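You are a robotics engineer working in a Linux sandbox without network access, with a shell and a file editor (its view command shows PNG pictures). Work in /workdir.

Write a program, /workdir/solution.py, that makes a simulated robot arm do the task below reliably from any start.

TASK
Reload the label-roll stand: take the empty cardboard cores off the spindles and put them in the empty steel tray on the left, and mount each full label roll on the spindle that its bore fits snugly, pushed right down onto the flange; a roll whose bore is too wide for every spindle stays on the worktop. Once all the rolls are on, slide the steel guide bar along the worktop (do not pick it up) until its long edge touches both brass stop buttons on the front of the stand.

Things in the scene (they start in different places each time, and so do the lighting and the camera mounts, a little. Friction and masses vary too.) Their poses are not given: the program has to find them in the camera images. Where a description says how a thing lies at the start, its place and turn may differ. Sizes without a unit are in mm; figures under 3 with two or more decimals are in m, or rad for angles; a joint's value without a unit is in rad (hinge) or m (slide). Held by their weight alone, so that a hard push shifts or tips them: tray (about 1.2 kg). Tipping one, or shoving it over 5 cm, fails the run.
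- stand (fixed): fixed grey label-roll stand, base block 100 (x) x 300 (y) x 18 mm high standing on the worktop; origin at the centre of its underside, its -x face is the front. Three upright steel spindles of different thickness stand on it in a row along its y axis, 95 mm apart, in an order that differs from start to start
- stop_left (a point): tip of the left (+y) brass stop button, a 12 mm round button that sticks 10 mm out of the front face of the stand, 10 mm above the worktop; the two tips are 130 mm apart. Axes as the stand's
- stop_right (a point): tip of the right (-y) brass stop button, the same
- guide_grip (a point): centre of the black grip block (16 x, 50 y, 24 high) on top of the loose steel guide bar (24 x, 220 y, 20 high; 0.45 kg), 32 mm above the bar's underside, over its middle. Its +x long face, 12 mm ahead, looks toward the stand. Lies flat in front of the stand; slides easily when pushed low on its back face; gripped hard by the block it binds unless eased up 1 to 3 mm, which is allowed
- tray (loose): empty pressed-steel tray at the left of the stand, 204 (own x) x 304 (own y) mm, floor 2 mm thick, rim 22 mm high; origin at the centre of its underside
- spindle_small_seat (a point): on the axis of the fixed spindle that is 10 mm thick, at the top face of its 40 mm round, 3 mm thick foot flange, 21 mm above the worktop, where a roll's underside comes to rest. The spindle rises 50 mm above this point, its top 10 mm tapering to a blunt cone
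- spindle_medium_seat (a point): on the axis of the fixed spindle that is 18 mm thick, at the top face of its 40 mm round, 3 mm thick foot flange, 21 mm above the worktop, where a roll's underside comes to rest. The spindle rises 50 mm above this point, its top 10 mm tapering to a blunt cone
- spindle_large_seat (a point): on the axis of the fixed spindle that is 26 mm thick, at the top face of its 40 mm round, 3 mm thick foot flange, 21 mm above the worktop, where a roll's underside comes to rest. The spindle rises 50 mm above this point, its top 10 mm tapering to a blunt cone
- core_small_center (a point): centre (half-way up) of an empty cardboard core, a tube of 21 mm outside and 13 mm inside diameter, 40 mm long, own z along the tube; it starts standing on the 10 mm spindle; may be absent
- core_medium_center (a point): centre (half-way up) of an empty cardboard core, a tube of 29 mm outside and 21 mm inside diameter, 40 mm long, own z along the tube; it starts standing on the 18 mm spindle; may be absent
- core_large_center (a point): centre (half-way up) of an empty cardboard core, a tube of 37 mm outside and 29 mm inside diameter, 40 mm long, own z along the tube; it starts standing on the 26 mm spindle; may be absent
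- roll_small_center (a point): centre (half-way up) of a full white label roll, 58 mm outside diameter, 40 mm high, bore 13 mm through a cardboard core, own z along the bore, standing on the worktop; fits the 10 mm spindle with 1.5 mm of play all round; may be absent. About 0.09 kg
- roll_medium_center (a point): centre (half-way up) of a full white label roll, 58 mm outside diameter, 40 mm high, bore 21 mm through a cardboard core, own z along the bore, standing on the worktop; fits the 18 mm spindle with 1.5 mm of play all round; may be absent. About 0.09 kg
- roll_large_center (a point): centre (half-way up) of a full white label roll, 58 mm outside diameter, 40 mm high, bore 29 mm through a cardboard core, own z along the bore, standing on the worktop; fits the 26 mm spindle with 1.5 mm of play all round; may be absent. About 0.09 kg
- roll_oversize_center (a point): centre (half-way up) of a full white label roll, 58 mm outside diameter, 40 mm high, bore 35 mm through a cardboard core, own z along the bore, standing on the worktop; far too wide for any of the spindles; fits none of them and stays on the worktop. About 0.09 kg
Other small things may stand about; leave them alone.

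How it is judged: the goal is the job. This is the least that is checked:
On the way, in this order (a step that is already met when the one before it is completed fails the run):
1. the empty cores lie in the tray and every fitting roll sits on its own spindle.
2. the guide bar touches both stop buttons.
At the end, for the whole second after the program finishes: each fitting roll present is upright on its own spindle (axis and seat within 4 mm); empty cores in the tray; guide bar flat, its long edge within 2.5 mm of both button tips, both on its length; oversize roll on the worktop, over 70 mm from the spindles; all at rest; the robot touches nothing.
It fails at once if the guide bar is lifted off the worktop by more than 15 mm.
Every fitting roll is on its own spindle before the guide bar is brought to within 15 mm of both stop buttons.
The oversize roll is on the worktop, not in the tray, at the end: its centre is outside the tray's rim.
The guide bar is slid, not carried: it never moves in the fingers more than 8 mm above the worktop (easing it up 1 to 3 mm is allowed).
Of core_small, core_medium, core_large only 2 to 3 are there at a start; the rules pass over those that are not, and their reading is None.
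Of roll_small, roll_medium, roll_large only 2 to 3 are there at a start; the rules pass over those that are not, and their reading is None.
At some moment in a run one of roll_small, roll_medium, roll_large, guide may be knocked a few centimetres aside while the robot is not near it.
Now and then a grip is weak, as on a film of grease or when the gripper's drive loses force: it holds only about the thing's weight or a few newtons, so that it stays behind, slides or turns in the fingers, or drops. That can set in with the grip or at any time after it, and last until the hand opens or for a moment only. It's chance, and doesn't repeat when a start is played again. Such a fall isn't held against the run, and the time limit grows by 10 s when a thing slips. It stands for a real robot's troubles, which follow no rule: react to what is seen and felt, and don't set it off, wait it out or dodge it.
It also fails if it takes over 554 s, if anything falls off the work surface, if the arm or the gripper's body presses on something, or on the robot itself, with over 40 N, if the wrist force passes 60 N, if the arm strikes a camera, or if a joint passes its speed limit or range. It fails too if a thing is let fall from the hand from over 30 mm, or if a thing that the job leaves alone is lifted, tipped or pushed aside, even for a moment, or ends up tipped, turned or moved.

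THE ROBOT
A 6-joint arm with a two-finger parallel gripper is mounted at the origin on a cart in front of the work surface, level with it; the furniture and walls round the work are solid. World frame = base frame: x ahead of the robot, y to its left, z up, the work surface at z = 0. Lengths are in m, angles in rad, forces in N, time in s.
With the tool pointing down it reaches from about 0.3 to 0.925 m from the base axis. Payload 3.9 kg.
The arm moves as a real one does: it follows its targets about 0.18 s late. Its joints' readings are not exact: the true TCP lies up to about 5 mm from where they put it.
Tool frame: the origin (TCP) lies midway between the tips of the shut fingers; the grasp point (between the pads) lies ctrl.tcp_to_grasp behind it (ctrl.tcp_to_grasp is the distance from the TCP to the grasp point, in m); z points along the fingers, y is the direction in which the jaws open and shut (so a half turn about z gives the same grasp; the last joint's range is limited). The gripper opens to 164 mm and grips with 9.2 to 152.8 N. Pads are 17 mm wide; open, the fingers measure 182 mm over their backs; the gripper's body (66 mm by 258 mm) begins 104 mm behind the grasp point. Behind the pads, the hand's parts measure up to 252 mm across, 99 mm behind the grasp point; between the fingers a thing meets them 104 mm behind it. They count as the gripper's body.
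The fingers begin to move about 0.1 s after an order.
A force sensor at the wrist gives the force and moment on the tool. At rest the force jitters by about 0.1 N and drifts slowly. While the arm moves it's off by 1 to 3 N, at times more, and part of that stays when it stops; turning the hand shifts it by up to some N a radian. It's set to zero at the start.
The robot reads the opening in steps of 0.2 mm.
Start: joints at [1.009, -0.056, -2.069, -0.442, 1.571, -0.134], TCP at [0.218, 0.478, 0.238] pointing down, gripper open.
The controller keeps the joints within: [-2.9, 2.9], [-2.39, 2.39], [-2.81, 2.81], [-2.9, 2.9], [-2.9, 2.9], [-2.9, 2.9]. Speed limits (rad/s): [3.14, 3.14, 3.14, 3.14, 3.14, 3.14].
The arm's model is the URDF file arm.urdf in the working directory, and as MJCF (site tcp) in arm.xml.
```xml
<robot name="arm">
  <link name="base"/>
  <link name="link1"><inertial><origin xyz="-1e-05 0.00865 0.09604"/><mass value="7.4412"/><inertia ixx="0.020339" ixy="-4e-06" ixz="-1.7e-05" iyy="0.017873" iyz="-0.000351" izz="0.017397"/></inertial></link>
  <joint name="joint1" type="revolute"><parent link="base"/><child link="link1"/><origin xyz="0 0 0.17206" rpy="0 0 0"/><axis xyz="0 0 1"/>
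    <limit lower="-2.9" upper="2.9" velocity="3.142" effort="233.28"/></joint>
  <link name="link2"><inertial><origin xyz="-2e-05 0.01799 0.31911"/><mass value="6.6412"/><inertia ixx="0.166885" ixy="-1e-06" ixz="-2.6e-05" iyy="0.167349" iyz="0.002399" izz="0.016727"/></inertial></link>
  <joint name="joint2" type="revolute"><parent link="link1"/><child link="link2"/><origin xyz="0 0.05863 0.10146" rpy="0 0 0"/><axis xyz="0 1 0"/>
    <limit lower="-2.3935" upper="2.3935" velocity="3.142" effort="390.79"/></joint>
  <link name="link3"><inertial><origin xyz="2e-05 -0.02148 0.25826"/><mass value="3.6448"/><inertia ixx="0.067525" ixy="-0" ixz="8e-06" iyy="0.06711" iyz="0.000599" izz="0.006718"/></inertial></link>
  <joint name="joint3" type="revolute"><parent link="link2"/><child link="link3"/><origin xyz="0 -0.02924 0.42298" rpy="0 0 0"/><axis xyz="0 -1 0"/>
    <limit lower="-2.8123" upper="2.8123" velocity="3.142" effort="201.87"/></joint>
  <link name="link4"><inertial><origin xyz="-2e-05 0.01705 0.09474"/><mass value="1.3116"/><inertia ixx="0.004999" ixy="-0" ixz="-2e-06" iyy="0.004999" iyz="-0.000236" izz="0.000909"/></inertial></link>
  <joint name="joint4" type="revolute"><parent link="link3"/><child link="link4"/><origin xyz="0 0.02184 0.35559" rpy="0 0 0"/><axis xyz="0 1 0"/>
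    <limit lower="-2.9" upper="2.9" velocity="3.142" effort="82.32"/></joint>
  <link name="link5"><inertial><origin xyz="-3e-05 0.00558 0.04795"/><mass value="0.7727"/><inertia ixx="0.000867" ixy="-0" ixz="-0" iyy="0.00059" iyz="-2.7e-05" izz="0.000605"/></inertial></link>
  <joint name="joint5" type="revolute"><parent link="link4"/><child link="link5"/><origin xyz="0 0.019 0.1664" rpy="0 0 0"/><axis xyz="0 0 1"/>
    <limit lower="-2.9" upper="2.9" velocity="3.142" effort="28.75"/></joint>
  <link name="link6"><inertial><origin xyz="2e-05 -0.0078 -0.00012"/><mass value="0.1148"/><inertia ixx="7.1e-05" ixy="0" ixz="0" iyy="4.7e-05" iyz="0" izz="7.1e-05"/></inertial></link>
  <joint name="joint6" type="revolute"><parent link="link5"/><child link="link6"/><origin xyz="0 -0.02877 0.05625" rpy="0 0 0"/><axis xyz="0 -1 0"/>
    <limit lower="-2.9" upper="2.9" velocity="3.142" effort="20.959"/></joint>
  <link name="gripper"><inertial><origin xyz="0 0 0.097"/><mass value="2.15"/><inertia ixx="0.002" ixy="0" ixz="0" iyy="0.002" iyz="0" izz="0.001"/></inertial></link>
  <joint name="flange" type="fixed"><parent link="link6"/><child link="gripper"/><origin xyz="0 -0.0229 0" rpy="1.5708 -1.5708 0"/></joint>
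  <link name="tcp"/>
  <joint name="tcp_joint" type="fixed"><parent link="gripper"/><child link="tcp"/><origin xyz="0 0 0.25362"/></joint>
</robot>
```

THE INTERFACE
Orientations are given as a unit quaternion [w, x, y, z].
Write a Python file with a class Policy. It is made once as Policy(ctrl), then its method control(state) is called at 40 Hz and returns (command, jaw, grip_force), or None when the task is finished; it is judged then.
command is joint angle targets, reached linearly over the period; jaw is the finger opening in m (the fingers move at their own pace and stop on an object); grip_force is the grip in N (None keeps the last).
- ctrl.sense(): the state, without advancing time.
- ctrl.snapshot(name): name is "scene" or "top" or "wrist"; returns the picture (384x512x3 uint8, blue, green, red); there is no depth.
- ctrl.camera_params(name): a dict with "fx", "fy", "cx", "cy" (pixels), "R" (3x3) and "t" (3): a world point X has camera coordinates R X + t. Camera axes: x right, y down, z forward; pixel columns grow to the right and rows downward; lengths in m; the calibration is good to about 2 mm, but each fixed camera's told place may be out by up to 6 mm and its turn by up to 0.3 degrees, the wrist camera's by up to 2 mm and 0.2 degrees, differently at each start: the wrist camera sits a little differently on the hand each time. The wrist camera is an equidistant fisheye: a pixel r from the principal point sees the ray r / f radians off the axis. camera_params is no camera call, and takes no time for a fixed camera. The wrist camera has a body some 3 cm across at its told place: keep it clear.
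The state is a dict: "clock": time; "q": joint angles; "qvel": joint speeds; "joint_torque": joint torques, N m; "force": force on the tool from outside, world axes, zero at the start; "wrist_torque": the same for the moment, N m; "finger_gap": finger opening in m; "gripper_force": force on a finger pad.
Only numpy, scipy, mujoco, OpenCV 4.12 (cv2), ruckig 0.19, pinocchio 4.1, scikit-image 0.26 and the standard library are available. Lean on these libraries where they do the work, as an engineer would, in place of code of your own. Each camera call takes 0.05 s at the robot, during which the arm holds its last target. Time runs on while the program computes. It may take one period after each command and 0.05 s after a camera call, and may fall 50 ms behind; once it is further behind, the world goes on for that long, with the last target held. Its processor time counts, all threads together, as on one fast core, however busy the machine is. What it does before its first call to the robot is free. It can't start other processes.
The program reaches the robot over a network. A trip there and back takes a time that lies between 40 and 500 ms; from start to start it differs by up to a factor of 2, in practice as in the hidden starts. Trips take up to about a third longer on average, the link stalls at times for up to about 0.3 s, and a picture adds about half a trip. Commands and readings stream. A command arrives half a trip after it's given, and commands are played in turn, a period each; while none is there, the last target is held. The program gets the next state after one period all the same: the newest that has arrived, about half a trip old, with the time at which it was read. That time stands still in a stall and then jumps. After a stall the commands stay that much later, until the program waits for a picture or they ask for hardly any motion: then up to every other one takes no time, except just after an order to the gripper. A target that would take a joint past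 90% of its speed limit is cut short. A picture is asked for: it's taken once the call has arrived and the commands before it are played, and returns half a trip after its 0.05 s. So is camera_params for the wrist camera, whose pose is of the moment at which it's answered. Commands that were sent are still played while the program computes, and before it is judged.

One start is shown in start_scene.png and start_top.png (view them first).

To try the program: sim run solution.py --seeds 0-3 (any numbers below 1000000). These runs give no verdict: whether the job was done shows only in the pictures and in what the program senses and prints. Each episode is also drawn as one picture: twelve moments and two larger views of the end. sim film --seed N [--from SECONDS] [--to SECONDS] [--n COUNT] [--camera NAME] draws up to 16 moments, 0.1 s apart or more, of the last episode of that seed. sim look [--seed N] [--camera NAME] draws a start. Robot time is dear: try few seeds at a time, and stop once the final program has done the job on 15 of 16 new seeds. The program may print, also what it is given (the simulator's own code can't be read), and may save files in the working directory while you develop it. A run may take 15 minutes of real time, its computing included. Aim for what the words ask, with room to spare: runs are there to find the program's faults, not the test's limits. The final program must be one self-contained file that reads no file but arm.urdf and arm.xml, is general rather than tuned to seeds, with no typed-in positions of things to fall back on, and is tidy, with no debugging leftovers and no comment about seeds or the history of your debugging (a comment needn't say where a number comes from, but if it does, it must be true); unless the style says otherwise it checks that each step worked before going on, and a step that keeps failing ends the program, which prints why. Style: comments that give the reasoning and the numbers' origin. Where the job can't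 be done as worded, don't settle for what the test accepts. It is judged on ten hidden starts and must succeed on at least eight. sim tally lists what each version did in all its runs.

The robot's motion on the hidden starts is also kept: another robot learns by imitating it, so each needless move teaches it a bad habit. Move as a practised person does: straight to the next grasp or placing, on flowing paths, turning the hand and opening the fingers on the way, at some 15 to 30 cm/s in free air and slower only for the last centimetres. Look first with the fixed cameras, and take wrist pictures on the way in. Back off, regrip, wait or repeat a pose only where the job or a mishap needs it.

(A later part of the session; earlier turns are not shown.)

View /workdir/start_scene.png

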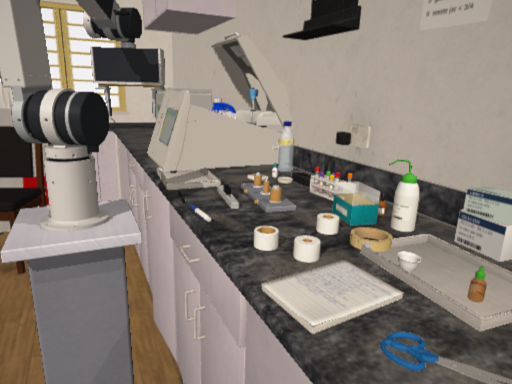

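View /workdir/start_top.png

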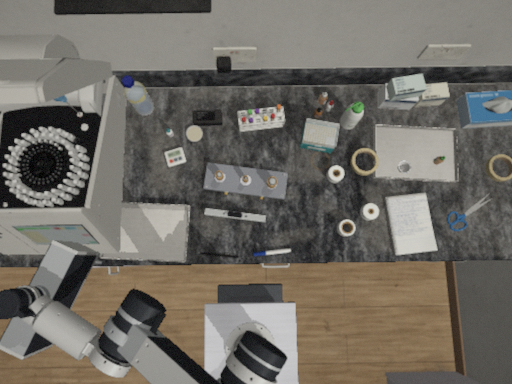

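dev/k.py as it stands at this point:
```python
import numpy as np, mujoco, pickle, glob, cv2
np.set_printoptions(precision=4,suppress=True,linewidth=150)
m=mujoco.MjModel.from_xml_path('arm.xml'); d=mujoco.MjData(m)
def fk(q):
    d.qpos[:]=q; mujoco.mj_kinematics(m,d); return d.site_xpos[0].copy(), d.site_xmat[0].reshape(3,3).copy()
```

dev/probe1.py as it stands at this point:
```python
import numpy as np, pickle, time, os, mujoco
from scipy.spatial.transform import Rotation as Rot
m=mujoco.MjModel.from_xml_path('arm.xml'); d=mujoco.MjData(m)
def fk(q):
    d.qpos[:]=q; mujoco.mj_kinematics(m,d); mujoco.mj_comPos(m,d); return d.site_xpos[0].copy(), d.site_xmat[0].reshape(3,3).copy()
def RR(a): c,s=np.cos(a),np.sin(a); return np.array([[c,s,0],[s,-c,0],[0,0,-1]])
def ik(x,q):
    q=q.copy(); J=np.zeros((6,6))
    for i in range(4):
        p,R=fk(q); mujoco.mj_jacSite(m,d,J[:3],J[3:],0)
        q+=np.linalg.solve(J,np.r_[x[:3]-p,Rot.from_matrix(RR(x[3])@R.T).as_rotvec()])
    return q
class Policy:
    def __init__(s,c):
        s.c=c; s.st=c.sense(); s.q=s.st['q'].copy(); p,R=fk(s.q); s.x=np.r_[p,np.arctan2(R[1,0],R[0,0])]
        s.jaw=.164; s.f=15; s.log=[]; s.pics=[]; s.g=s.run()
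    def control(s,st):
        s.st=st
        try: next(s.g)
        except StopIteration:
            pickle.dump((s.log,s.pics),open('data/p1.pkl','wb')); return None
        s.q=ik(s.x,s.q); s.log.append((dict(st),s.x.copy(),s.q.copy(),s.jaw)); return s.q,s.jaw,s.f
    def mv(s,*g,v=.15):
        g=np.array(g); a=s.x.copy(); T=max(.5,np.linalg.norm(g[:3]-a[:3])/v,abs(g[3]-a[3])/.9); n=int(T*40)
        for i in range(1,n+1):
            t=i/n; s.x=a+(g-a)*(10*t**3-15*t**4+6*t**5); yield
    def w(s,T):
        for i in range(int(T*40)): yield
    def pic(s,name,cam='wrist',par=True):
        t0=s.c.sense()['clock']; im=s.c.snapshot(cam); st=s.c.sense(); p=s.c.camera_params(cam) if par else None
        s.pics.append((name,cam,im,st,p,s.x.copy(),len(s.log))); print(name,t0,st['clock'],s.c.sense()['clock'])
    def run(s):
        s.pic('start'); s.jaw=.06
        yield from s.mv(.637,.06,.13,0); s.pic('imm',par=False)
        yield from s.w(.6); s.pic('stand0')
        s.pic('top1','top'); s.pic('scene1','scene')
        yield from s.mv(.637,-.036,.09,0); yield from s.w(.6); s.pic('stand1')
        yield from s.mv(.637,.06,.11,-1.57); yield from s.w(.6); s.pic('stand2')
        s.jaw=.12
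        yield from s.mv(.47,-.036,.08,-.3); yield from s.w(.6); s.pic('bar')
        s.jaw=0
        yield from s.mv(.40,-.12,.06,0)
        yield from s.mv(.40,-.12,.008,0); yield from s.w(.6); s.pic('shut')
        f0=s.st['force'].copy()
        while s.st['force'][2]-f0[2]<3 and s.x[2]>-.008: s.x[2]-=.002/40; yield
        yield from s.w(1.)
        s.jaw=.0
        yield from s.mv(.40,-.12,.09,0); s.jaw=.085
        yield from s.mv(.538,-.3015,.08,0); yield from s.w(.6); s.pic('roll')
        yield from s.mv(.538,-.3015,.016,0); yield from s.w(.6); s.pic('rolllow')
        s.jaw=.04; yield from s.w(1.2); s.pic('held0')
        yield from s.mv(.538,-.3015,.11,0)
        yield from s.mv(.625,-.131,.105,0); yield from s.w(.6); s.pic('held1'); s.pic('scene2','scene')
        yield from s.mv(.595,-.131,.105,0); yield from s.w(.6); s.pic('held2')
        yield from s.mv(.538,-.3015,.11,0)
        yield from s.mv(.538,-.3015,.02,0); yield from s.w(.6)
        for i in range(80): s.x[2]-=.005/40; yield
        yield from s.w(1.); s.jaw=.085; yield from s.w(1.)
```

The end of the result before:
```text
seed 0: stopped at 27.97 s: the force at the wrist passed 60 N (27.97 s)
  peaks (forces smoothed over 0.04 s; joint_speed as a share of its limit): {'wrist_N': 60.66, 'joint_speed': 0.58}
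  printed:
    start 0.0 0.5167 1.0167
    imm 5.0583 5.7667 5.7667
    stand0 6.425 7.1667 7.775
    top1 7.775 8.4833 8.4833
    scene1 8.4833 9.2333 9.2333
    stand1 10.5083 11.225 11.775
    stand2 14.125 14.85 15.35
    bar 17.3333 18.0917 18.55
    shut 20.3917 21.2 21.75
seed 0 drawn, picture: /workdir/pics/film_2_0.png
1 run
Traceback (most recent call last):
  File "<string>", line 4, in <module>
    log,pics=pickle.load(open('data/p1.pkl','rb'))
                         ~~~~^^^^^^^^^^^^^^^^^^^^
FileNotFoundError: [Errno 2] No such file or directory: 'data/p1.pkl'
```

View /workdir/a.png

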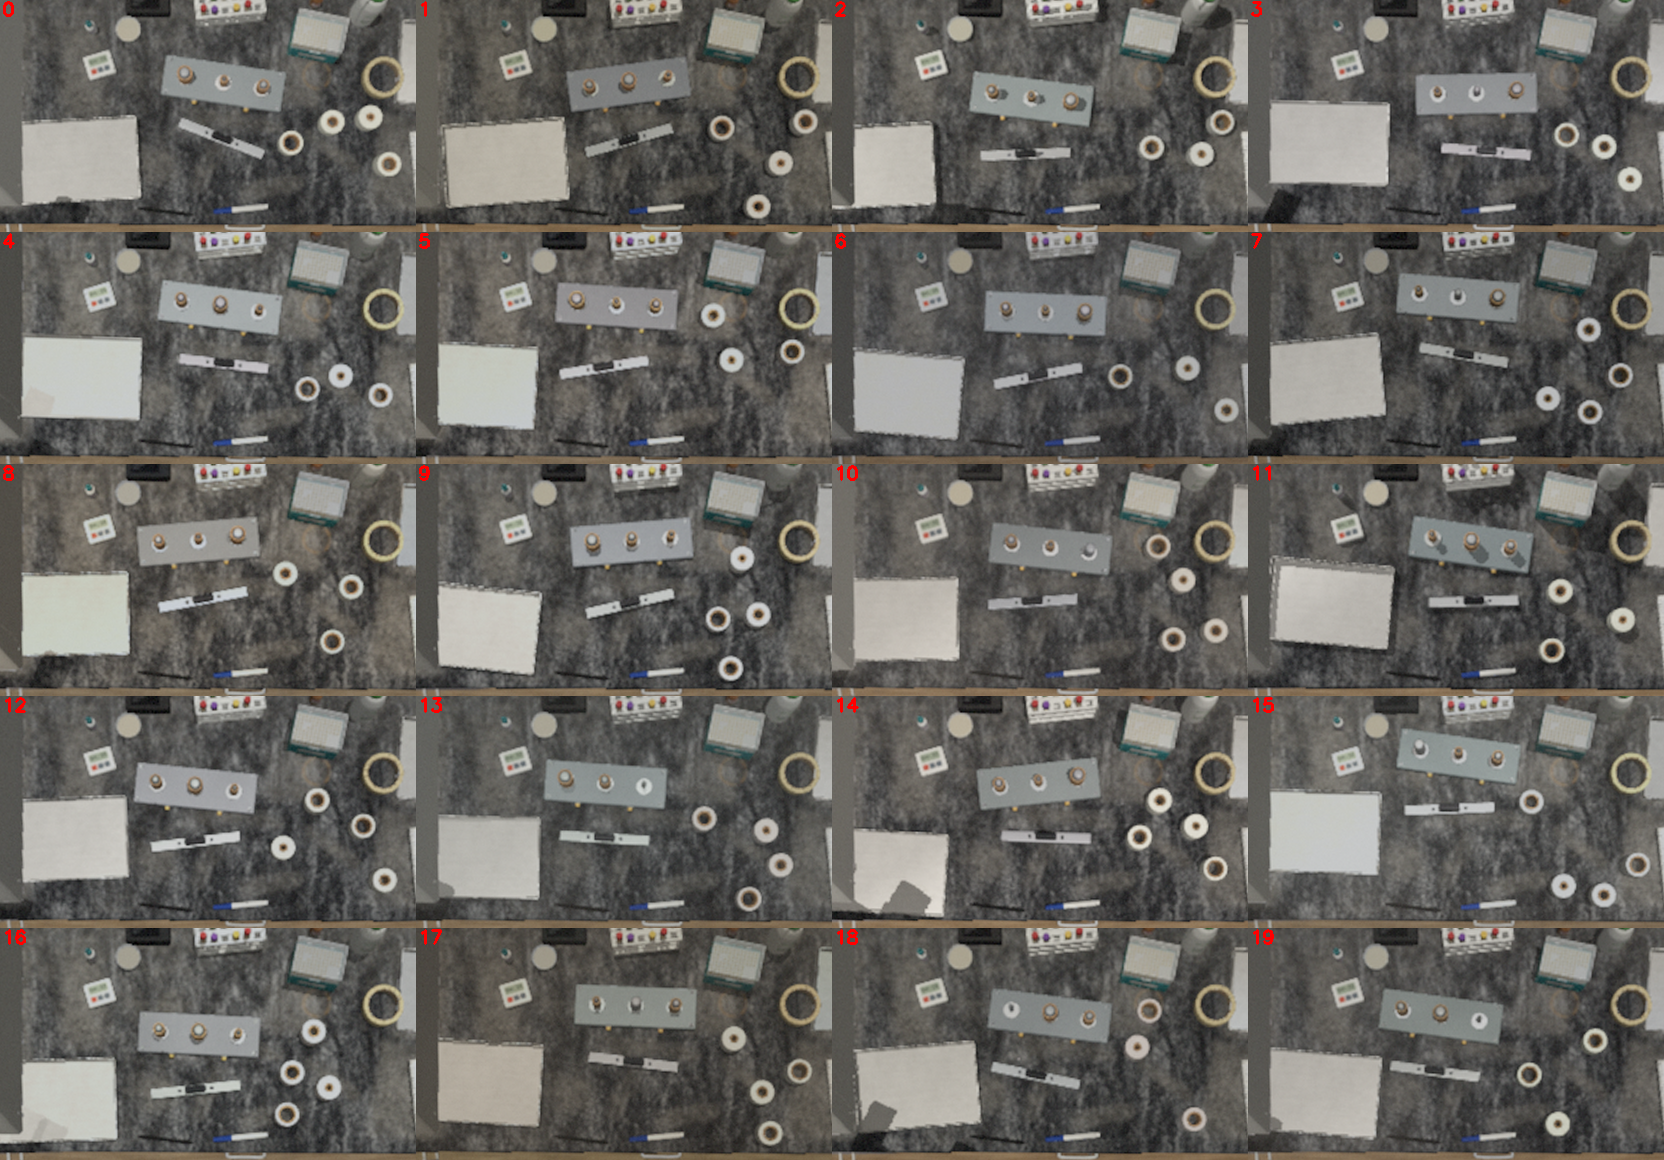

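```bash
cd /workdir; python3 - <<'E'
s=open('dev/probe1.py').read()
s=s.replace("s.q=ik(s.x,s.q);","if len(s.log)%40==0 and getattr(s,'sv',0): pickle.dump(s.log,open('data/p1log.pkl','wb'))\n        s.q=ik(s.x,s.q);")
a=s.index("        s.jaw=0\n"); b=s.index("        yield from s.mv(.538,-.3015,.08,0)")
s=s[:a]+"        s.jaw=.085\n"+s[b:]
s=s.replace("for i in range(80): s.x[2]-=.005/40; yield","pickle.dump((s.log,s.pics),open('data/p1.pkl','wb'))\n        for i in range(100): s.x[2]-=.005/40; yield")
s+='''        yield from s.mv(.538,-.3015,.07,0); s.jaw=0
        yield from s.mv(.40,-.12,.06,0); yield from s.mv(.40,-.12,0.0,0); yield from s.w(.6); s.pic('shut')
        pickle.dump((s.log,s.pics),open('data/p1.pkl','wb')); s.sv=1
        f0=s.st['force'].copy()
        while s.st['force'][2]-f0[2]<2 and s.x[2]>-.006: s.x[2]-=.0006/40; yield
        yield from s.w(2.)
'''
open('dev/probe1.py','w').write(s)
E
sim run dev/probe1.py --seeds 0
python3 -c "
import sys; sys.path.insert(0,'dev')
from k import *
log,pics=pickle.load(open('data/p1.pkl','rb'))
T=[]
for n,cam,im,st,c,x,i in pics:
    p,R=fk(st['q'])
    if cam=='wrist' and c: C=-c['R'].T@c['t']; print(n,1e3*(p-x[:3]),1e3*R.T@(C-p),(R.T@c['R'].T)[:,2],st['finger_gap'])
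    else: print(n,1e3*(p-x[:3]))
    im=im.copy();cv2.putText(im,n,(5,375),0,.7,(0,0,255),2);T.append(im)
T=T[1:]+[T[0]]*3
cv2.imwrite('a.png',np.vstack([np.hstack(T[i*3:i*3+3]) for i in range(5)]))
"
```

View /workdir/a.png

```text
seed 0: ran (49.25 s)
  peaks (forces smoothed over 0.04 s; joint_speed as a share of its limit): {'wrist_N': 3.44, 'joint_speed': 0.58}
  printed:
    start 0.0 0.5167 1.0167
    imm 5.0583 5.7667 5.7667
    stand0 6.425 7.1667 7.775
    top1 7.775 8.4833 8.4833
    scene1 8.4833 9.2333 9.2333
    stand1 10.5083 11.225 11.775
    stand2 14.125 14.85 15.35
    bar 17.3333 18.0917 18.55
    roll 20.975 21.775 22.3083
    rolllow 23.4583 24.0583 24.6917
    held0 25.7833 26.7167 27.3417
    held1 29.85 30.6583 31.1833
    scene2 31.1833 32.0 32.0
    held2 33.1 33.8 34.2833
    shut 44.2167 44.875 45.4083
seed 0 drawn, picture: /workdir/pics/film_3_0.png
1 run
start [0.0139 0.0234 0.0632] [  84.5345  -11.3844 -233.6696] [-0.2379 -0.001   0.9713] 0.16400800000000001
imm [-0.1647  0.2491  0.1046]
stand0 [-0.0066  0.004  -0.0048] [  84.5343  -11.3839 -233.6654] [-0.2379 -0.001   0.9713] 0.06004
top1 [-0.0086  0.0043 -0.0074]
scene1 [-0.007   0.002  -0.0068]
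stand1 [0.02   0.0596 0.0301] [  84.5282  -11.3161 -233.6345] [-0.2379 -0.001   0.9713] 0.06004
stand2 [-0.014  -0.0003 -0.0181] [  84.5303  -11.392  -233.6849] [-0.2379 -0.001   0.9713] 0.06004
bar [0.0284 0.011  0.0128] [  84.5167  -11.3666 -233.6543] [-0.2379 -0.001   0.9713] 0.119928
roll [0.0029 0.0179 0.0004] [  84.5324  -11.3658 -233.6674] [-0.2379 -0.001   0.9713] 0.084968
rolllow [ 0.0785 -0.0544  0.1356] [  84.5013  -11.4082 -233.5205] [-0.238  -0.0011  0.9713] 0.084968
held0 [-0.0014 -0.0153  0.0055] [  84.5339  -11.3845 -233.666 ] [-0.2379 -0.001   0.9713] 0.056544000000000004
held1 [-0.0332 -0.1258  0.0073] [  84.5532  -11.4656 -233.6654] [-0.2378 -0.0011  0.9713] 0.056544000000000004
scene2 [-0.003  -0.0064 -0.0014]
held2 [ 0.0325  0.0521 -0.0082] [  84.5192  -11.387  -233.6761] [-0.2379 -0.001   0.9713] 0.056544000000000004
shut [ 0.0813 -0.0639  0.1336] [  84.5103  -11.4014 -233.5158] [-0.2381 -0.0011  0.9712] 0.000456
```

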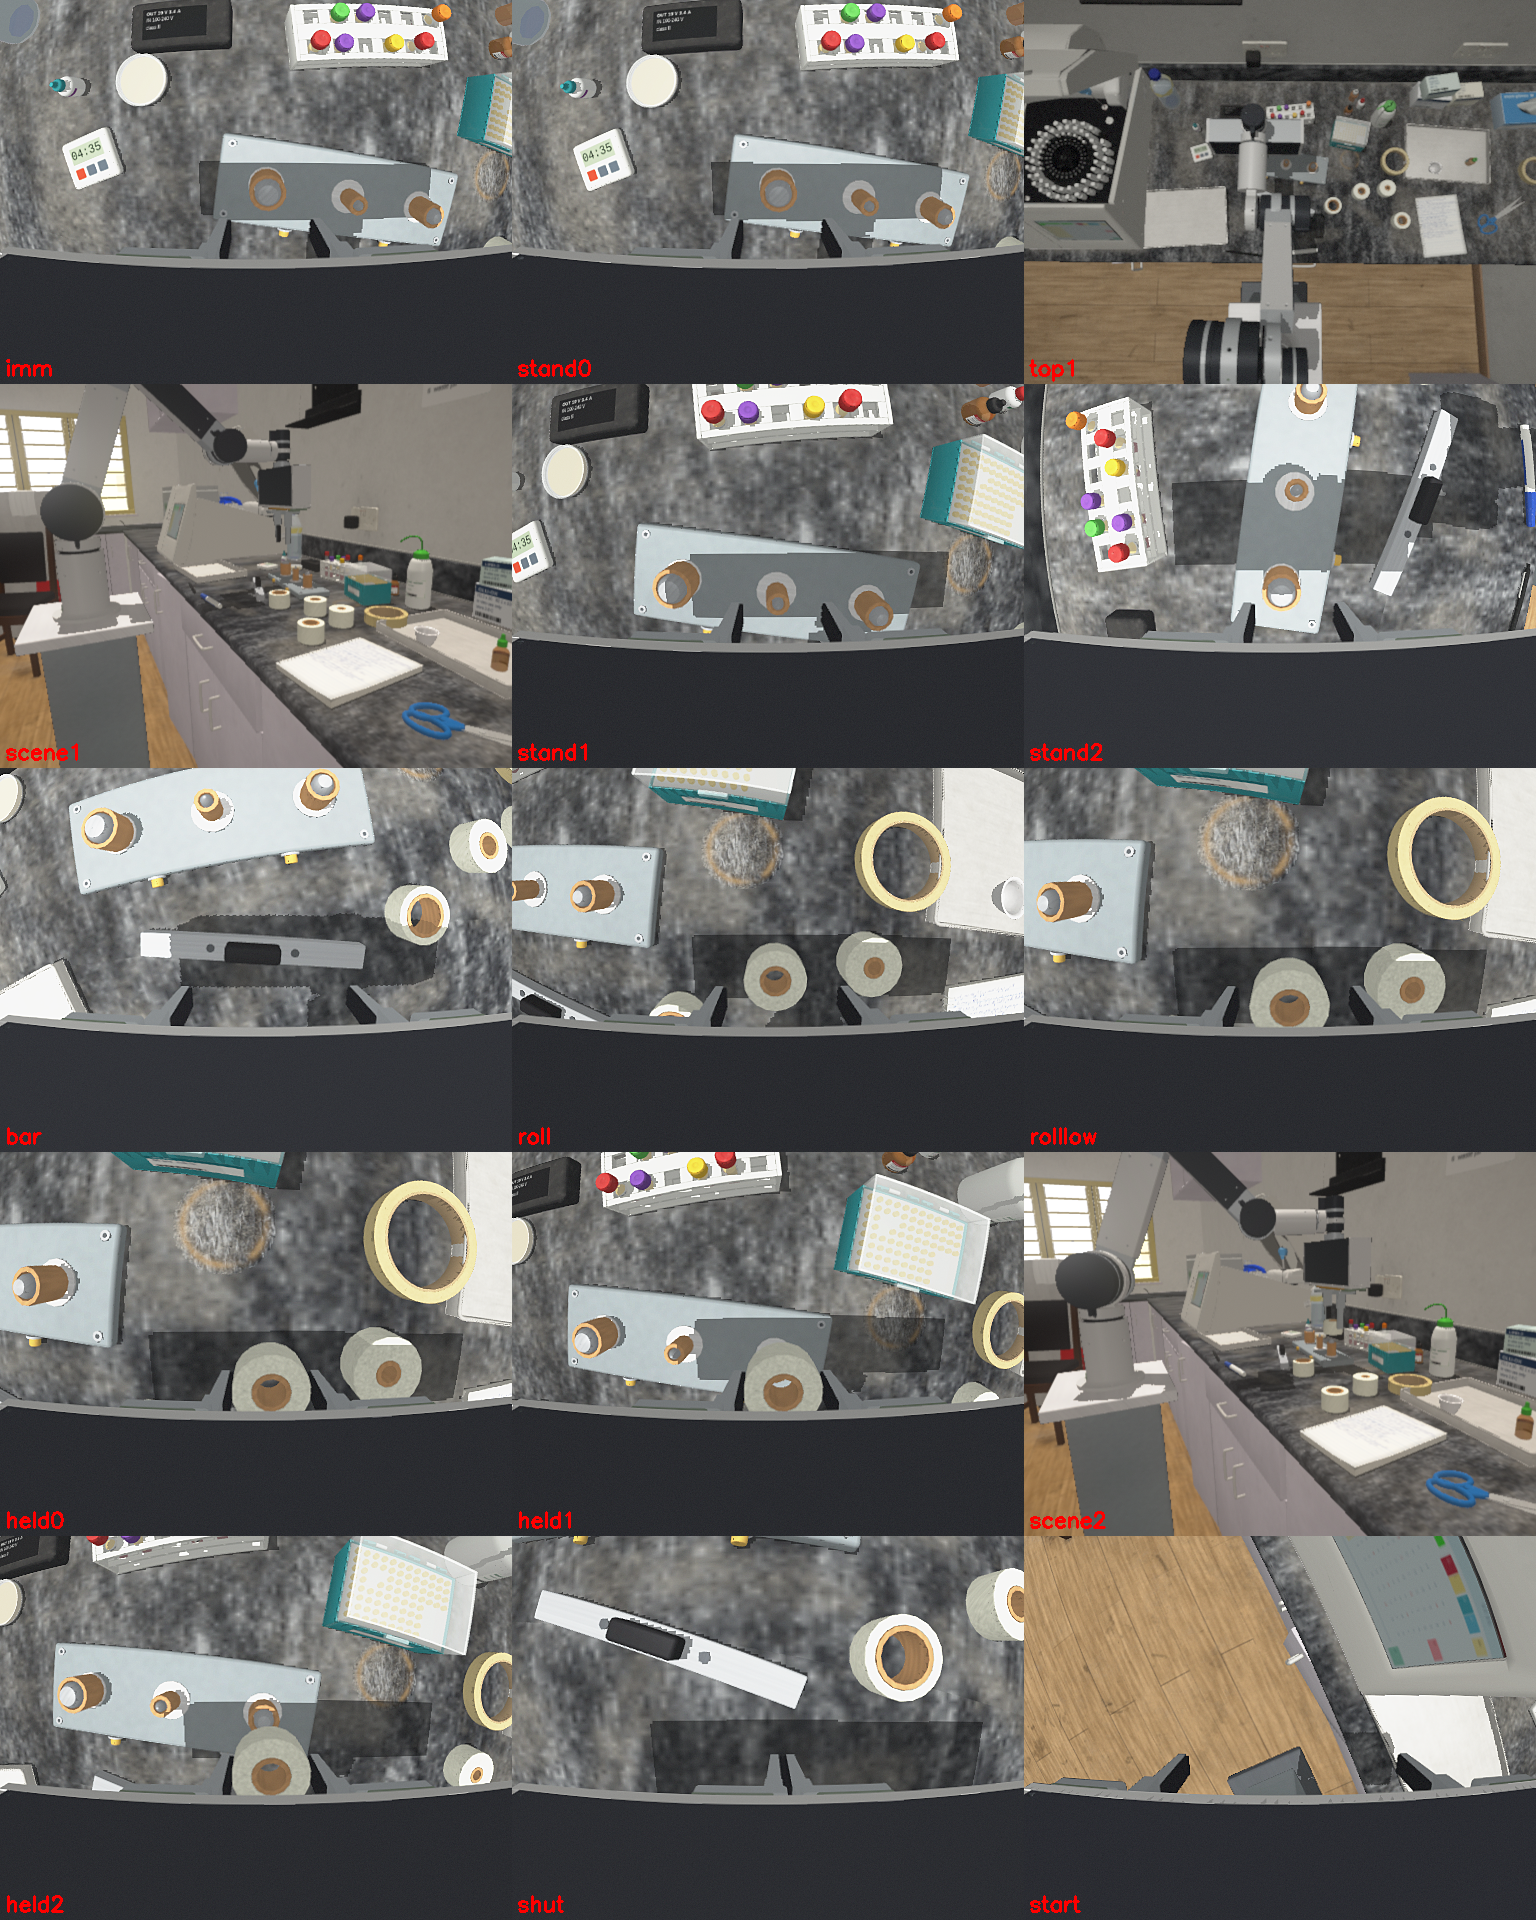

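```bash
cd /workdir; python3 -c "
import sys; sys.path.insert(0,'dev')
from k import *
np.set_printoptions(precision=2)
log=pickle.load(open('data/p1log.pkl','rb'))
_,pics=pickle.load(open('data/p1.pkl','rb'))
i0=[p[-1] for p in pics if p[0]=='rolllow'][0]
for i,(st,x,q,j) in enumerate(log):
    if (i>=i0 and i%6==0) or (i<140 and i%6==0): print(i,'%.2f'%st['clock'],1e3*x[:3],1e3*fk(st['q'])[0],st['force'],'%.1f %.1f %.1f'%(j*1e3,st['finger_gap']*1e3,st['gripper_force']))
T=[cv2.resize(p[2][100:280,100:480],None,fx=2.5,fy=2.5,interpolation=cv2.INTER_NEAREST) for p in pics if p[0] in('stand0','stand1','roll','held1','held2','bar')]
cv2.imwrite('a.png',np.vstack([np.hstack(T[i*2:i*2+2]) for i in range(3)]))
"
```

View /workdir/a.png

```text
0 0.00 [217.74 477.56 238.34] [217.74 477.56 238.34] [0. 0. 0.] 60.0 164.0 0.0
6 1.19 [218.07 477.23 238.25] [217.75 477.58 238.4 ] [-0.11 -0.16  0.02] 60.0 164.0 0.0
12 1.38 [219.72 475.58 237.82] [217.75 477.58 238.4 ] [ 0.1  -0.14  0.01] 60.0 164.0 0.0
18 1.48 [223.57 471.75 236.83] [217.75 477.58 238.4 ] [-0.08 -0.07  0.01] 60.0 164.0 0.0
24 1.69 [230.22 465.13 235.11] [217.76 477.59 238.47] [ 0.07 -0.04 -0.17] 60.0 158.1 0.0
30 1.83 [240.06 455.33 232.57] [217.87 477.67 238.7 ] [ 0.01  0.07 -0.22] 60.0 138.2 0.0
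36 1.98 [253.26 442.18 229.16] [219.03 476.88 238.7 ] [ 0.1   0.33 -0.14] 60.0 116.0 0.0
42 2.07 [269.84 425.67 224.87] [220.27 475.43 238.13] [-0.18  0.18 -0.63] 60.0 103.5 0.0
48 2.18 [289.62 405.97 219.76] [223.22 472.32 237.16] [-0.68  0.78 -0.44] 60.0 86.0 0.0
54 2.33 [312.3  383.38 213.9 ] [229.44 466.06 235.44] [-0.08  1.13 -0.17] 60.0 64.4 0.0
60 2.58 [337.47 358.32 207.4 ] [246.08 449.55 231.09] [-0.22  0.22  0.28] 60.0 60.0 0.0
66 2.73 [364.61 331.28 200.38] [260.78 435.02 227.3 ] [ 0.61  0.77 -1.14] 60.0 60.0 0.0
72 2.88 [393.15 302.86 193.01] [279.82 416.2  222.41] [ 0.9  -0.56  0.13] 60.0 60.0 0.0
78 2.99 [422.46 273.67 185.44] [294.81 401.38 218.55] [ 0.7  -0.96 -0.04] 60.0 60.0 0.0
84 3.12 [451.87 244.38 177.84] [313.91 382.48 213.65] [ 1.85  0.11 -0.91] 60.0 60.0 0.0
90 3.27 [480.74 215.63 170.38] [339.14 357.68 207.89] [ 2.02 -0.51  0.77] 60.0 60.0 0.0
96 3.46 [508.41 188.06 163.23] [373.98 323.12 198.98] [ 2.38 -0.37  0.33] 60.0 60.0 0.0
102 3.56 [534.3  162.28 156.54] [393.   304.22 194.09] [ 3.39 -2.53 -0.7 ] 60.0 60.0 0.0
108 3.79 [557.86 138.82 150.45] [437.26 258.58 181.23] [ 3.44 -2.51  0.06] 60.0 60.0 0.0
114 3.86 [578.65 118.11 145.08] [450.22 245.69 177.92] [ 3.94 -1.93 -0.23] 60.0 60.0 0.0
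120 4.01 [596.32 100.52 140.51] [478.87 217.1  170.58] [ 4.04 -1.57 -0.34] 60.0 60.0 0.0
126 4.16 [610.66  86.24 136.81] [506.35 189.6  163.5 ] [ 4.69 -4.59 -0.65] 60.0 60.0 0.0
132 4.36 [621.61  75.33 133.98] [540.01 155.83 154.78] [ 6.11 -4.99 -1.31] 60.0 60.0 0.0
138 4.54 [629.29  67.68 131.99] [560.49 135.78 149.71] [ 4.94 -2.36 -0.4 ] 60.0 60.0 0.0
552 24.77 [ 538.  -301.5   16. ] [ 538.  -301.5   16. ] [ 5.44 -5.34 -0.11] 40.0 85.0 0.0
558 24.92 [ 538.  -301.5   16. ] [ 538.  -301.5   16. ] [ 5.4  -5.27 -0.11] 40.0 85.0 0.0
564 25.01 [ 538.  -301.5   16. ] [ 538.  -301.5   16. ] [ 5.27 -5.25 -0.  ] 40.0 85.0 0.0
570 25.23 [ 538.  -301.5   16. ] [ 538.  -301.5   16. ] [ 5.49 -5.39 -0.12] 40.0 85.0 0.0
576 25.38 [ 538.  -301.5   16. ] [ 538.  -301.5   16. ] [ 5.45 -5.31 -0.07] 40.0 71.3 0.0
582 25.53 [ 538.  -301.5   16. ] [ 537.99 -301.52   16.  ] [ 5.27 -5.31 -0.24] 40.0 56.4 15.0
588 25.68 [ 538.  -301.5   16. ] [ 538.   -301.52   16.01] [ 5.39 -5.09  0.12] 40.0 56.4 12.5
594 25.75 [ 538.  -301.5   16. ] [ 538.   -301.51   16.01] [ 5.39 -5.14  0.23] 40.0 56.5 10.6
600 27.42 [ 538.   -301.5    18.99] [ 538.   -301.51   16.  ] [ 5.39 -5.07  0.27] 40.0 56.5 10.5
606 27.52 [ 538.   -301.5    45.84] [ 538.   -301.51   16.  ] [ 5.4  -5.06  0.16] 40.0 56.5 10.5
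612 27.68 [ 538.   -301.5    86.42] [ 538.   -301.52   16.  ] [ 5.39 -5.    0.14] 40.0 56.5 10.5
618 27.91 [ 538.   -301.5   108.65] [ 538.   -301.51   16.  ] [ 5.42 -5.18  0.16] 40.0 56.5 10.5
624 28.04 [ 538.16 -301.18  109.99] [ 537.85 -301.42   16.24] [ 5.97 -5.72 -1.39] 40.0 56.5 10.5
630 28.16 [ 541.6  -294.44  109.79] [ 536.41 -300.38   22.7 ] [ 5.51 -4.68 -4.25] 40.0 56.5 10.5
636 28.36 [ 551.52 -275.01  109.22] [ 537.42 -301.1    62.77] [ 4.8  -4.71 -0.31] 40.0 56.5 10.5
642 28.42 [ 567.4  -243.88  108.31] [ 537.81 -301.38   76.51] [ 4.19 -5.33  1.09] 40.0 56.5 10.5
648 28.42 [ 586.29 -206.87  107.22] [ 537.81 -301.38   76.51] [ 4.19 -5.33  1.09] 40.0 56.5 10.5
654 28.68 [ 604.14 -171.88  106.2 ] [ 537.76 -301.24  106.43] [ 5.21 -5.45  0.07] 40.0 56.5 10.5
660 28.96 [ 617.29 -146.11  105.44] [ 540.85 -295.12  109.09] [ 4.86 -5.57 -0.6 ] 40.0 56.5 10.5
666 29.07 [ 623.82 -133.31  105.07] [ 543.49 -290.35  109.27] [ 4.92 -6.79 -0.43] 40.0 56.5 10.5
672 29.23 [ 625. -131.  105.] [ 554.83 -268.55  109.33] [ 4.82 -7.52 -1.62] 40.0 56.5 10.5
678 29.40 [ 625. -131.  105.] [ 572.91 -233.75  108.58] [ 4.23 -5.8  -0.37] 40.0 56.5 10.5
684 29.56 [ 625. -131.  105.] [ 592.48 -196.53  107.86] [ 5.68 -4.28 -1.64] 40.0 56.5 10.5
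690 29.68 [ 625. -131.  105.] [ 605.95 -169.72  107.05] [ 5.38 -3.74 -1.79] 40.0 56.5 10.5
696 29.82 [ 625. -131.  105.] [ 617.04 -147.33  106.26] [ 6.28 -2.63 -0.63] 40.0 56.5 10.5
702 32.06 [ 620.11 -131.    105.  ] [ 625.   -131.01  105.  ] [ 5.65 -5.03 -0.54] 40.0 56.5 10.5
708 32.21 [ 604.52 -131.    105.  ] [ 625.   -131.01  105.  ] [ 5.74 -5.07 -0.57] 40.0 56.5 10.5
714 32.41 [ 595.26 -131.    105.  ] [ 625.   -131.01  105.  ] [ 5.65 -4.93 -0.52] 40.0 56.5 10.5
720 32.56 [ 595. -131.  105.] [ 625.   -131.01  105.  ] [ 5.77 -5.03 -0.61] 40.0 56.5 10.5
726 32.72 [ 595. -131.  105.] [ 625.   -131.01  105.  ] [ 5.79 -5.09 -0.69] 40.0 56.5 10.5
732 32.82 [ 595. -131.  105.] [ 622.58 -130.45  104.72] [ 6.47 -5.11 -0.39] 40.0 56.5 10.5
738 33.02 [ 595. -131.  105.] [ 606.12 -130.49  104.82] [ 4.81 -4.62 -1.05] 40.0 56.5 10.5
744 34.36 [ 594.69 -131.92  105.03] [ 595.02 -130.95  105.  ] [ 5.82 -4.76 -0.85] 40.0 56.5 10.5
750 34.39 [ 591.11 -142.63  105.34] [ 595.02 -130.95  105.  ] [ 5.64 -4.82 -0.79] 40.0 56.5 10.5
756 34.68 [ 582.43 -168.59  106.1 ] [ 595.02 -130.95  105.  ] [ 5.76 -4.99 -0.85] 40.0 56.5 10.5
762 34.81 [ 569.9  -206.07  107.2 ] [ 595.02 -130.95  105.  ] [ 5.85 -4.84 -0.9 ] 40.0 56.5 10.5
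768 34.96 [ 556.51 -246.12  108.38] [ 594.84 -131.47  105.01] [ 5.9  -4.65 -1.03] 40.0 56.5 10.5
774 35.04 [ 545.61 -278.73  109.33] [ 594.26 -133.1   105.05] [ 6.04 -3.54 -1.13] 40.0 56.5 10.5
780 35.27 [ 539.49 -297.05  109.87] [ 586.76 -156.31  105.79] [ 5.03 -3.97 -0.53] 40.0 56.5 10.5
786 35.42 [ 538.01 -301.48  110.  ] [ 577.59 -185.84  106.96] [ 5.65 -4.87 -0.63] 40.0 56.5 10.5
792 35.57 [ 538.   -301.5   104.19] [ 564.01 -223.18  107.28] [ 6.08 -6.35 -1.25] 40.0 56.5 10.5
798 35.73 [ 538.  -301.5   72. ] [ 551.48 -261.12  109.17] [ 4.99 -5.55 -0.87] 40.0 56.5 10.5
804 35.88 [ 538.  -301.5   33.7] [ 542.82 -286.31  109.89] [ 4.52 -6.47 -0.85] 40.0 56.5 10.5
810 36.02 [ 538.   -301.5    20.06] [ 539.1  -297.49  110.05] [ 5.1  -6.17 -0.25] 40.0 56.5 10.5
816 36.17 [ 538.  -301.5   20. ] [ 538.02 -300.62  109.45] [ 4.79 -4.67 -0.31] 40.0 56.5 10.5
822 36.33 [ 538.  -301.5   20. ] [ 539.44 -302.19   98.6 ] [ 5.12 -5.52  1.95] 40.0 56.5 10.5
828 36.48 [ 538.  -301.5   20. ] [ 539.41 -302.3    67.1 ] [ 6.28 -5.11 -0.95] 40.0 56.5 10.5
834 36.63 [ 538.  -301.5   20. ] [ 538.45 -301.7    35.73] [ 5.23 -4.94 -3.38] 40.0 56.5 10.5
840 36.78 [ 538.   -301.5    19.38] [ 538.2  -301.52   23.37] [ 5.28 -4.81 -1.71] 40.0 56.5 10.5
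846 36.89 [ 538.   -301.5    18.63] [ 538.4  -301.68   21.44] [ 5.72 -4.92 -0.77] 40.0 56.5 10.5
852 37.08 [ 538.   -301.5    17.88] [ 538.29 -301.66   20.55] [ 5.53 -5.03 -0.76] 40.0 56.5 10.5
858 37.15 [ 538.   -301.5    17.12] [ 538.22 -301.63   20.4 ] [ 5.54 -5.   -0.52] 40.0 56.5 10.5
864 37.28 [ 538.   -301.5    16.38] [ 538.13 -301.59   20.07] [ 5.68 -5.12 -0.69] 40.0 56.5 10.5
870 37.45 [ 538.   -301.5    15.62] [ 538.04 -301.54   19.27] [ 5.7  -5.2  -0.72] 40.0 56.5 10.5
876 37.68 [ 538.   -301.5    14.88] [ 538.01 -301.51   18.07] [ 5.43 -5.33 -0.6 ] 40.0 56.5 10.5
882 37.83 [ 538.   -301.5    14.12] [ 538.   -301.51   17.36] [ 5.46 -5.14 -0.69] 40.0 56.5 10.5
888 37.97 [ 538.   -301.5    13.37] [ 538.   -301.5    16.65] [ 5.38 -5.16 -0.71] 40.0 56.5 10.5
894 38.07 [ 538.   -301.5    12.62] [ 538.03 -301.53   16.18] [ 5.2  -5.11  0.46] 40.0 56.5 10.5
900 38.22 [ 538.   -301.5    11.87] [ 538.24 -301.6    15.63] [ 5.61 -5.39  1.3 ] 40.0 56.5 10.5
906 38.42 [ 538.   -301.5    11.12] [ 538.15 -301.56   14.5 ] [ 5.83 -5.84  1.41] 40.0 56.5 10.5
912 38.58 [ 538.   -301.5    10.37] [ 538.1  -301.52   13.69] [ 5.76 -5.7   1.18] 40.0 56.5 10.5
918 38.70 [ 538.   -301.5     9.62] [ 538.07 -301.49   13.1 ] [ 5.8  -5.64  0.95] 40.0 56.5 10.5
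924 38.81 [ 538.   -301.5     8.87] [ 538.05 -301.48   12.57] [ 5.61 -5.69  0.96] 40.0 56.5 10.5
930 39.03 [ 538.   -301.5     8.12] [ 538.04 -301.47   11.44] [ 5.75 -5.55  0.9 ] 40.0 56.5 10.5
936 39.16 [ 538.  -301.5    7.5] [ 538.02 -301.46   10.83] [ 5.5  -5.13  1.  ] 40.0 56.5 10.5
942 39.31 [ 538.  -301.5    7.5] [ 538.02 -301.46   10.31] [ 5.45 -5.19  1.04] 40.0 56.5 10.5
948 39.42 [ 538.  -301.5    7.5] [ 538.02 -301.46    9.86] [ 5.45 -5.23  1.14] 40.0 56.5 10.5
954 39.57 [ 538.  -301.5    7.5] [ 538.02 -301.46    9.13] [ 5.4  -4.99  0.97] 40.0 56.5 10.5
960 39.75 [ 538.  -301.5    7.5] [ 538.02 -301.46    8.22] [ 5.5  -5.2   1.22] 40.0 56.5 10.5
966 39.91 [ 538.  -301.5    7.5] [ 538.02 -301.46    7.66] [ 5.44 -5.2   1.5 ] 40.0 56.5 10.5
972 40.06 [ 538.  -301.5    7.5] [ 538.02 -301.46    7.53] [ 5.4  -4.94  1.2 ] 40.0 56.5 10.5
978 40.19 [ 538.  -301.5    7.5] [ 538.02 -301.47    7.51] [ 5.68 -4.91  1.32] 85.0 56.5 10.5
984 40.38 [ 538.  -301.5    7.5] [ 538.02 -301.47    7.5 ] [ 5.66 -4.77  1.13] 85.0 56.5 10.5
990 40.52 [ 538.  -301.5    7.5] [ 538.02 -301.46    7.5 ] [ 5.62 -4.73  1.2 ] 85.0 56.5 10.5
996 40.66 [ 538.  -301.5    7.5] [ 538.02 -301.47    7.5 ] [ 5.88 -4.74  1.21] 85.0 56.5 10.5
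1002 40.81 [ 538.  -301.5    7.5] [ 538.02 -301.47    7.5 ] [ 5.84 -4.67  1.08] 85.0 56.5 10.5
1008 40.96 [ 538.  -301.5    7.5] [ 537.88 -301.45    7.38] [ 5.47 -4.57  0.4 ] 85.0 66.9 0.0
1014 41.13 [ 538.  -301.5    7.5] [ 537.87 -301.44    7.36] [ 5.33 -4.48  0.37] 85.0 84.1 0.0
1020 41.24 [ 538.   -301.5    13.97] [ 537.87 -301.44    7.36] [ 5.37 -4.44  0.39] 85.0 85.0 0.0
1026 41.36 [ 538.   -301.5    44.57] [ 537.87 -301.44    7.36] [ 5.24 -4.49  0.27] 85.0 85.0 0.0
1032 41.51 [ 538.   -301.5    68.34] [ 537.87 -301.44    7.36] [ 5.37 -4.46  0.28] 85.0 85.0 0.0
1038 41.66 [ 537.84 -301.29   69.99] [ 537.87 -301.44    7.36] [ 5.45 -4.29  0.32] 0.0 85.0 0.0
1044 41.79 [ 534.33 -296.67   69.73] [ 537.82 -301.41    7.42] [ 5.25 -4.65 -0.49] 0.0 85.0 0.0
1050 42.02 [ 523.71 -282.71   68.96] [ 537.04 -300.84   30.3 ] [ 5.38 -4.81 -1.42] 0.0 85.0 0.0
1056 42.17 [ 505.55 -258.82   67.65] [ 537.98 -301.52   55.14] [ 5.74 -5.55  1.88] 0.0 85.0 0.0
1062 42.27 [ 481.85 -227.65   65.93] [ 537.98 -301.52   64.78] [ 5.58 -5.6   1.23] 0.0 83.9 0.0
1068 42.42 [ 456.15 -193.85   64.07] [ 537.09 -300.84   69.06] [ 6.17 -6.17  1.02] 0.0 65.2 0.0
1074 42.62 [ 432.45 -162.68   62.35] [ 528.42 -289.79   69.01] [ 6.48 -5.97  0.42] 0.0 36.8 0.0
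1080 42.73 [ 414.29 -138.79   61.04] [ 518.07 -275.84   68.39] [ 6.28 -6.02  0.57] 0.0 19.5 0.0
1086 42.93 [ 403.67 -124.83   60.27] [ 491.47 -240.29   66.57] [ 5.32 -4.9  -0.28] 0.0 0.6 0.0
1092 43.06 [ 400.16 -120.21   60.01] [ 471.3  -213.46   65.15] [ 5.63 -4.16  1.03] 0.0 0.5 0.0
1098 43.21 [ 400.  -120.    58.4] [ 446.9 -181.2   63.4] [ 5.29 -4.6   0.55] 0.0 0.5 0.0
1104 43.37 [ 400.   -120.     35.59] [ 424.73 -152.23   61.78] [ 4.89 -3.54 -0.41] 0.0 0.5 0.0
1110 43.52 [ 400.   -120.      6.21] [ 410.13 -133.36   60.68] [ 4.76 -3.93 -0.04] 0.0 0.5 0.0
1116 43.68 [ 400. -120.    0.] [ 402.44 -123.31   60.18] [ 4.78 -4.4   0.2 ] 0.0 0.5 0.0
1122 43.83 [ 400. -120.    0.] [ 400.99 -121.05   59.34] [ 5.32 -4.68  1.72] 0.0 0.5 0.0
1128 43.88 [ 400. -120.    0.] [ 401.   -120.86   57.32] [ 5.71 -5.32  1.36] 0.0 0.5 0.0
1134 44.08 [ 400. -120.    0.] [ 401.41 -120.81   32.55] [ 5.45 -5.    0.37] 0.0 0.5 0.0
1140 44.22 [ 400.   -120.     -0.01] [ 400.61 -120.42   10.92] [ 5.96 -4.9  -2.04] 0.0 0.5 0.0
1146 45.53 [ 400.   -120.     -0.04] [ 399.99 -120.02    0.  ] [ 5.21 -5.08  0.  ] 0.0 0.5 0.0
1152 45.68 [ 400.   -120.     -0.04] [ 399.99 -120.02    0.  ] [ 5.02 -5.11 -0.13] 0.0 0.5 0.0
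1158 45.84 [ 400.   -120.     -0.04] [ 399.99 -120.01    0.  ] [ 5.11 -5.15 -0.  ] 0.0 0.5 0.0
1164 45.97 [ 400.   -120.     -0.04] [ 399.99 -120.01    0.  ] [ 5.2  -5.05 -0.06] 0.0 0.5 0.0
1170 46.16 [ 400.   -120.     -0.04] [ 400.   -120.02   -0.03] [ 5.19 -5.01 -0.21] 0.0 0.5 0.0
1176 46.27 [ 400.   -120.     -0.04] [ 400.   -120.02   -0.04] [ 5.27 -5.06  0.03] 0.0 0.5 0.0
1182 46.42 [ 400.   -120.     -0.04] [ 400.01 -120.02   -0.04] [ 5.21 -5.01 -0.12] 0.0 0.5 0.0
1188 46.62 [ 400.   -120.     -0.04] [ 400.   -120.02   -0.04] [ 5.21 -5.29 -0.14] 0.0 0.5 0.0
1194 46.72 [ 400.   -120.     -0.04] [ 400.   -120.02   -0.04] [ 5.19 -5.2   0.03] 0.0 0.5 0.0
```

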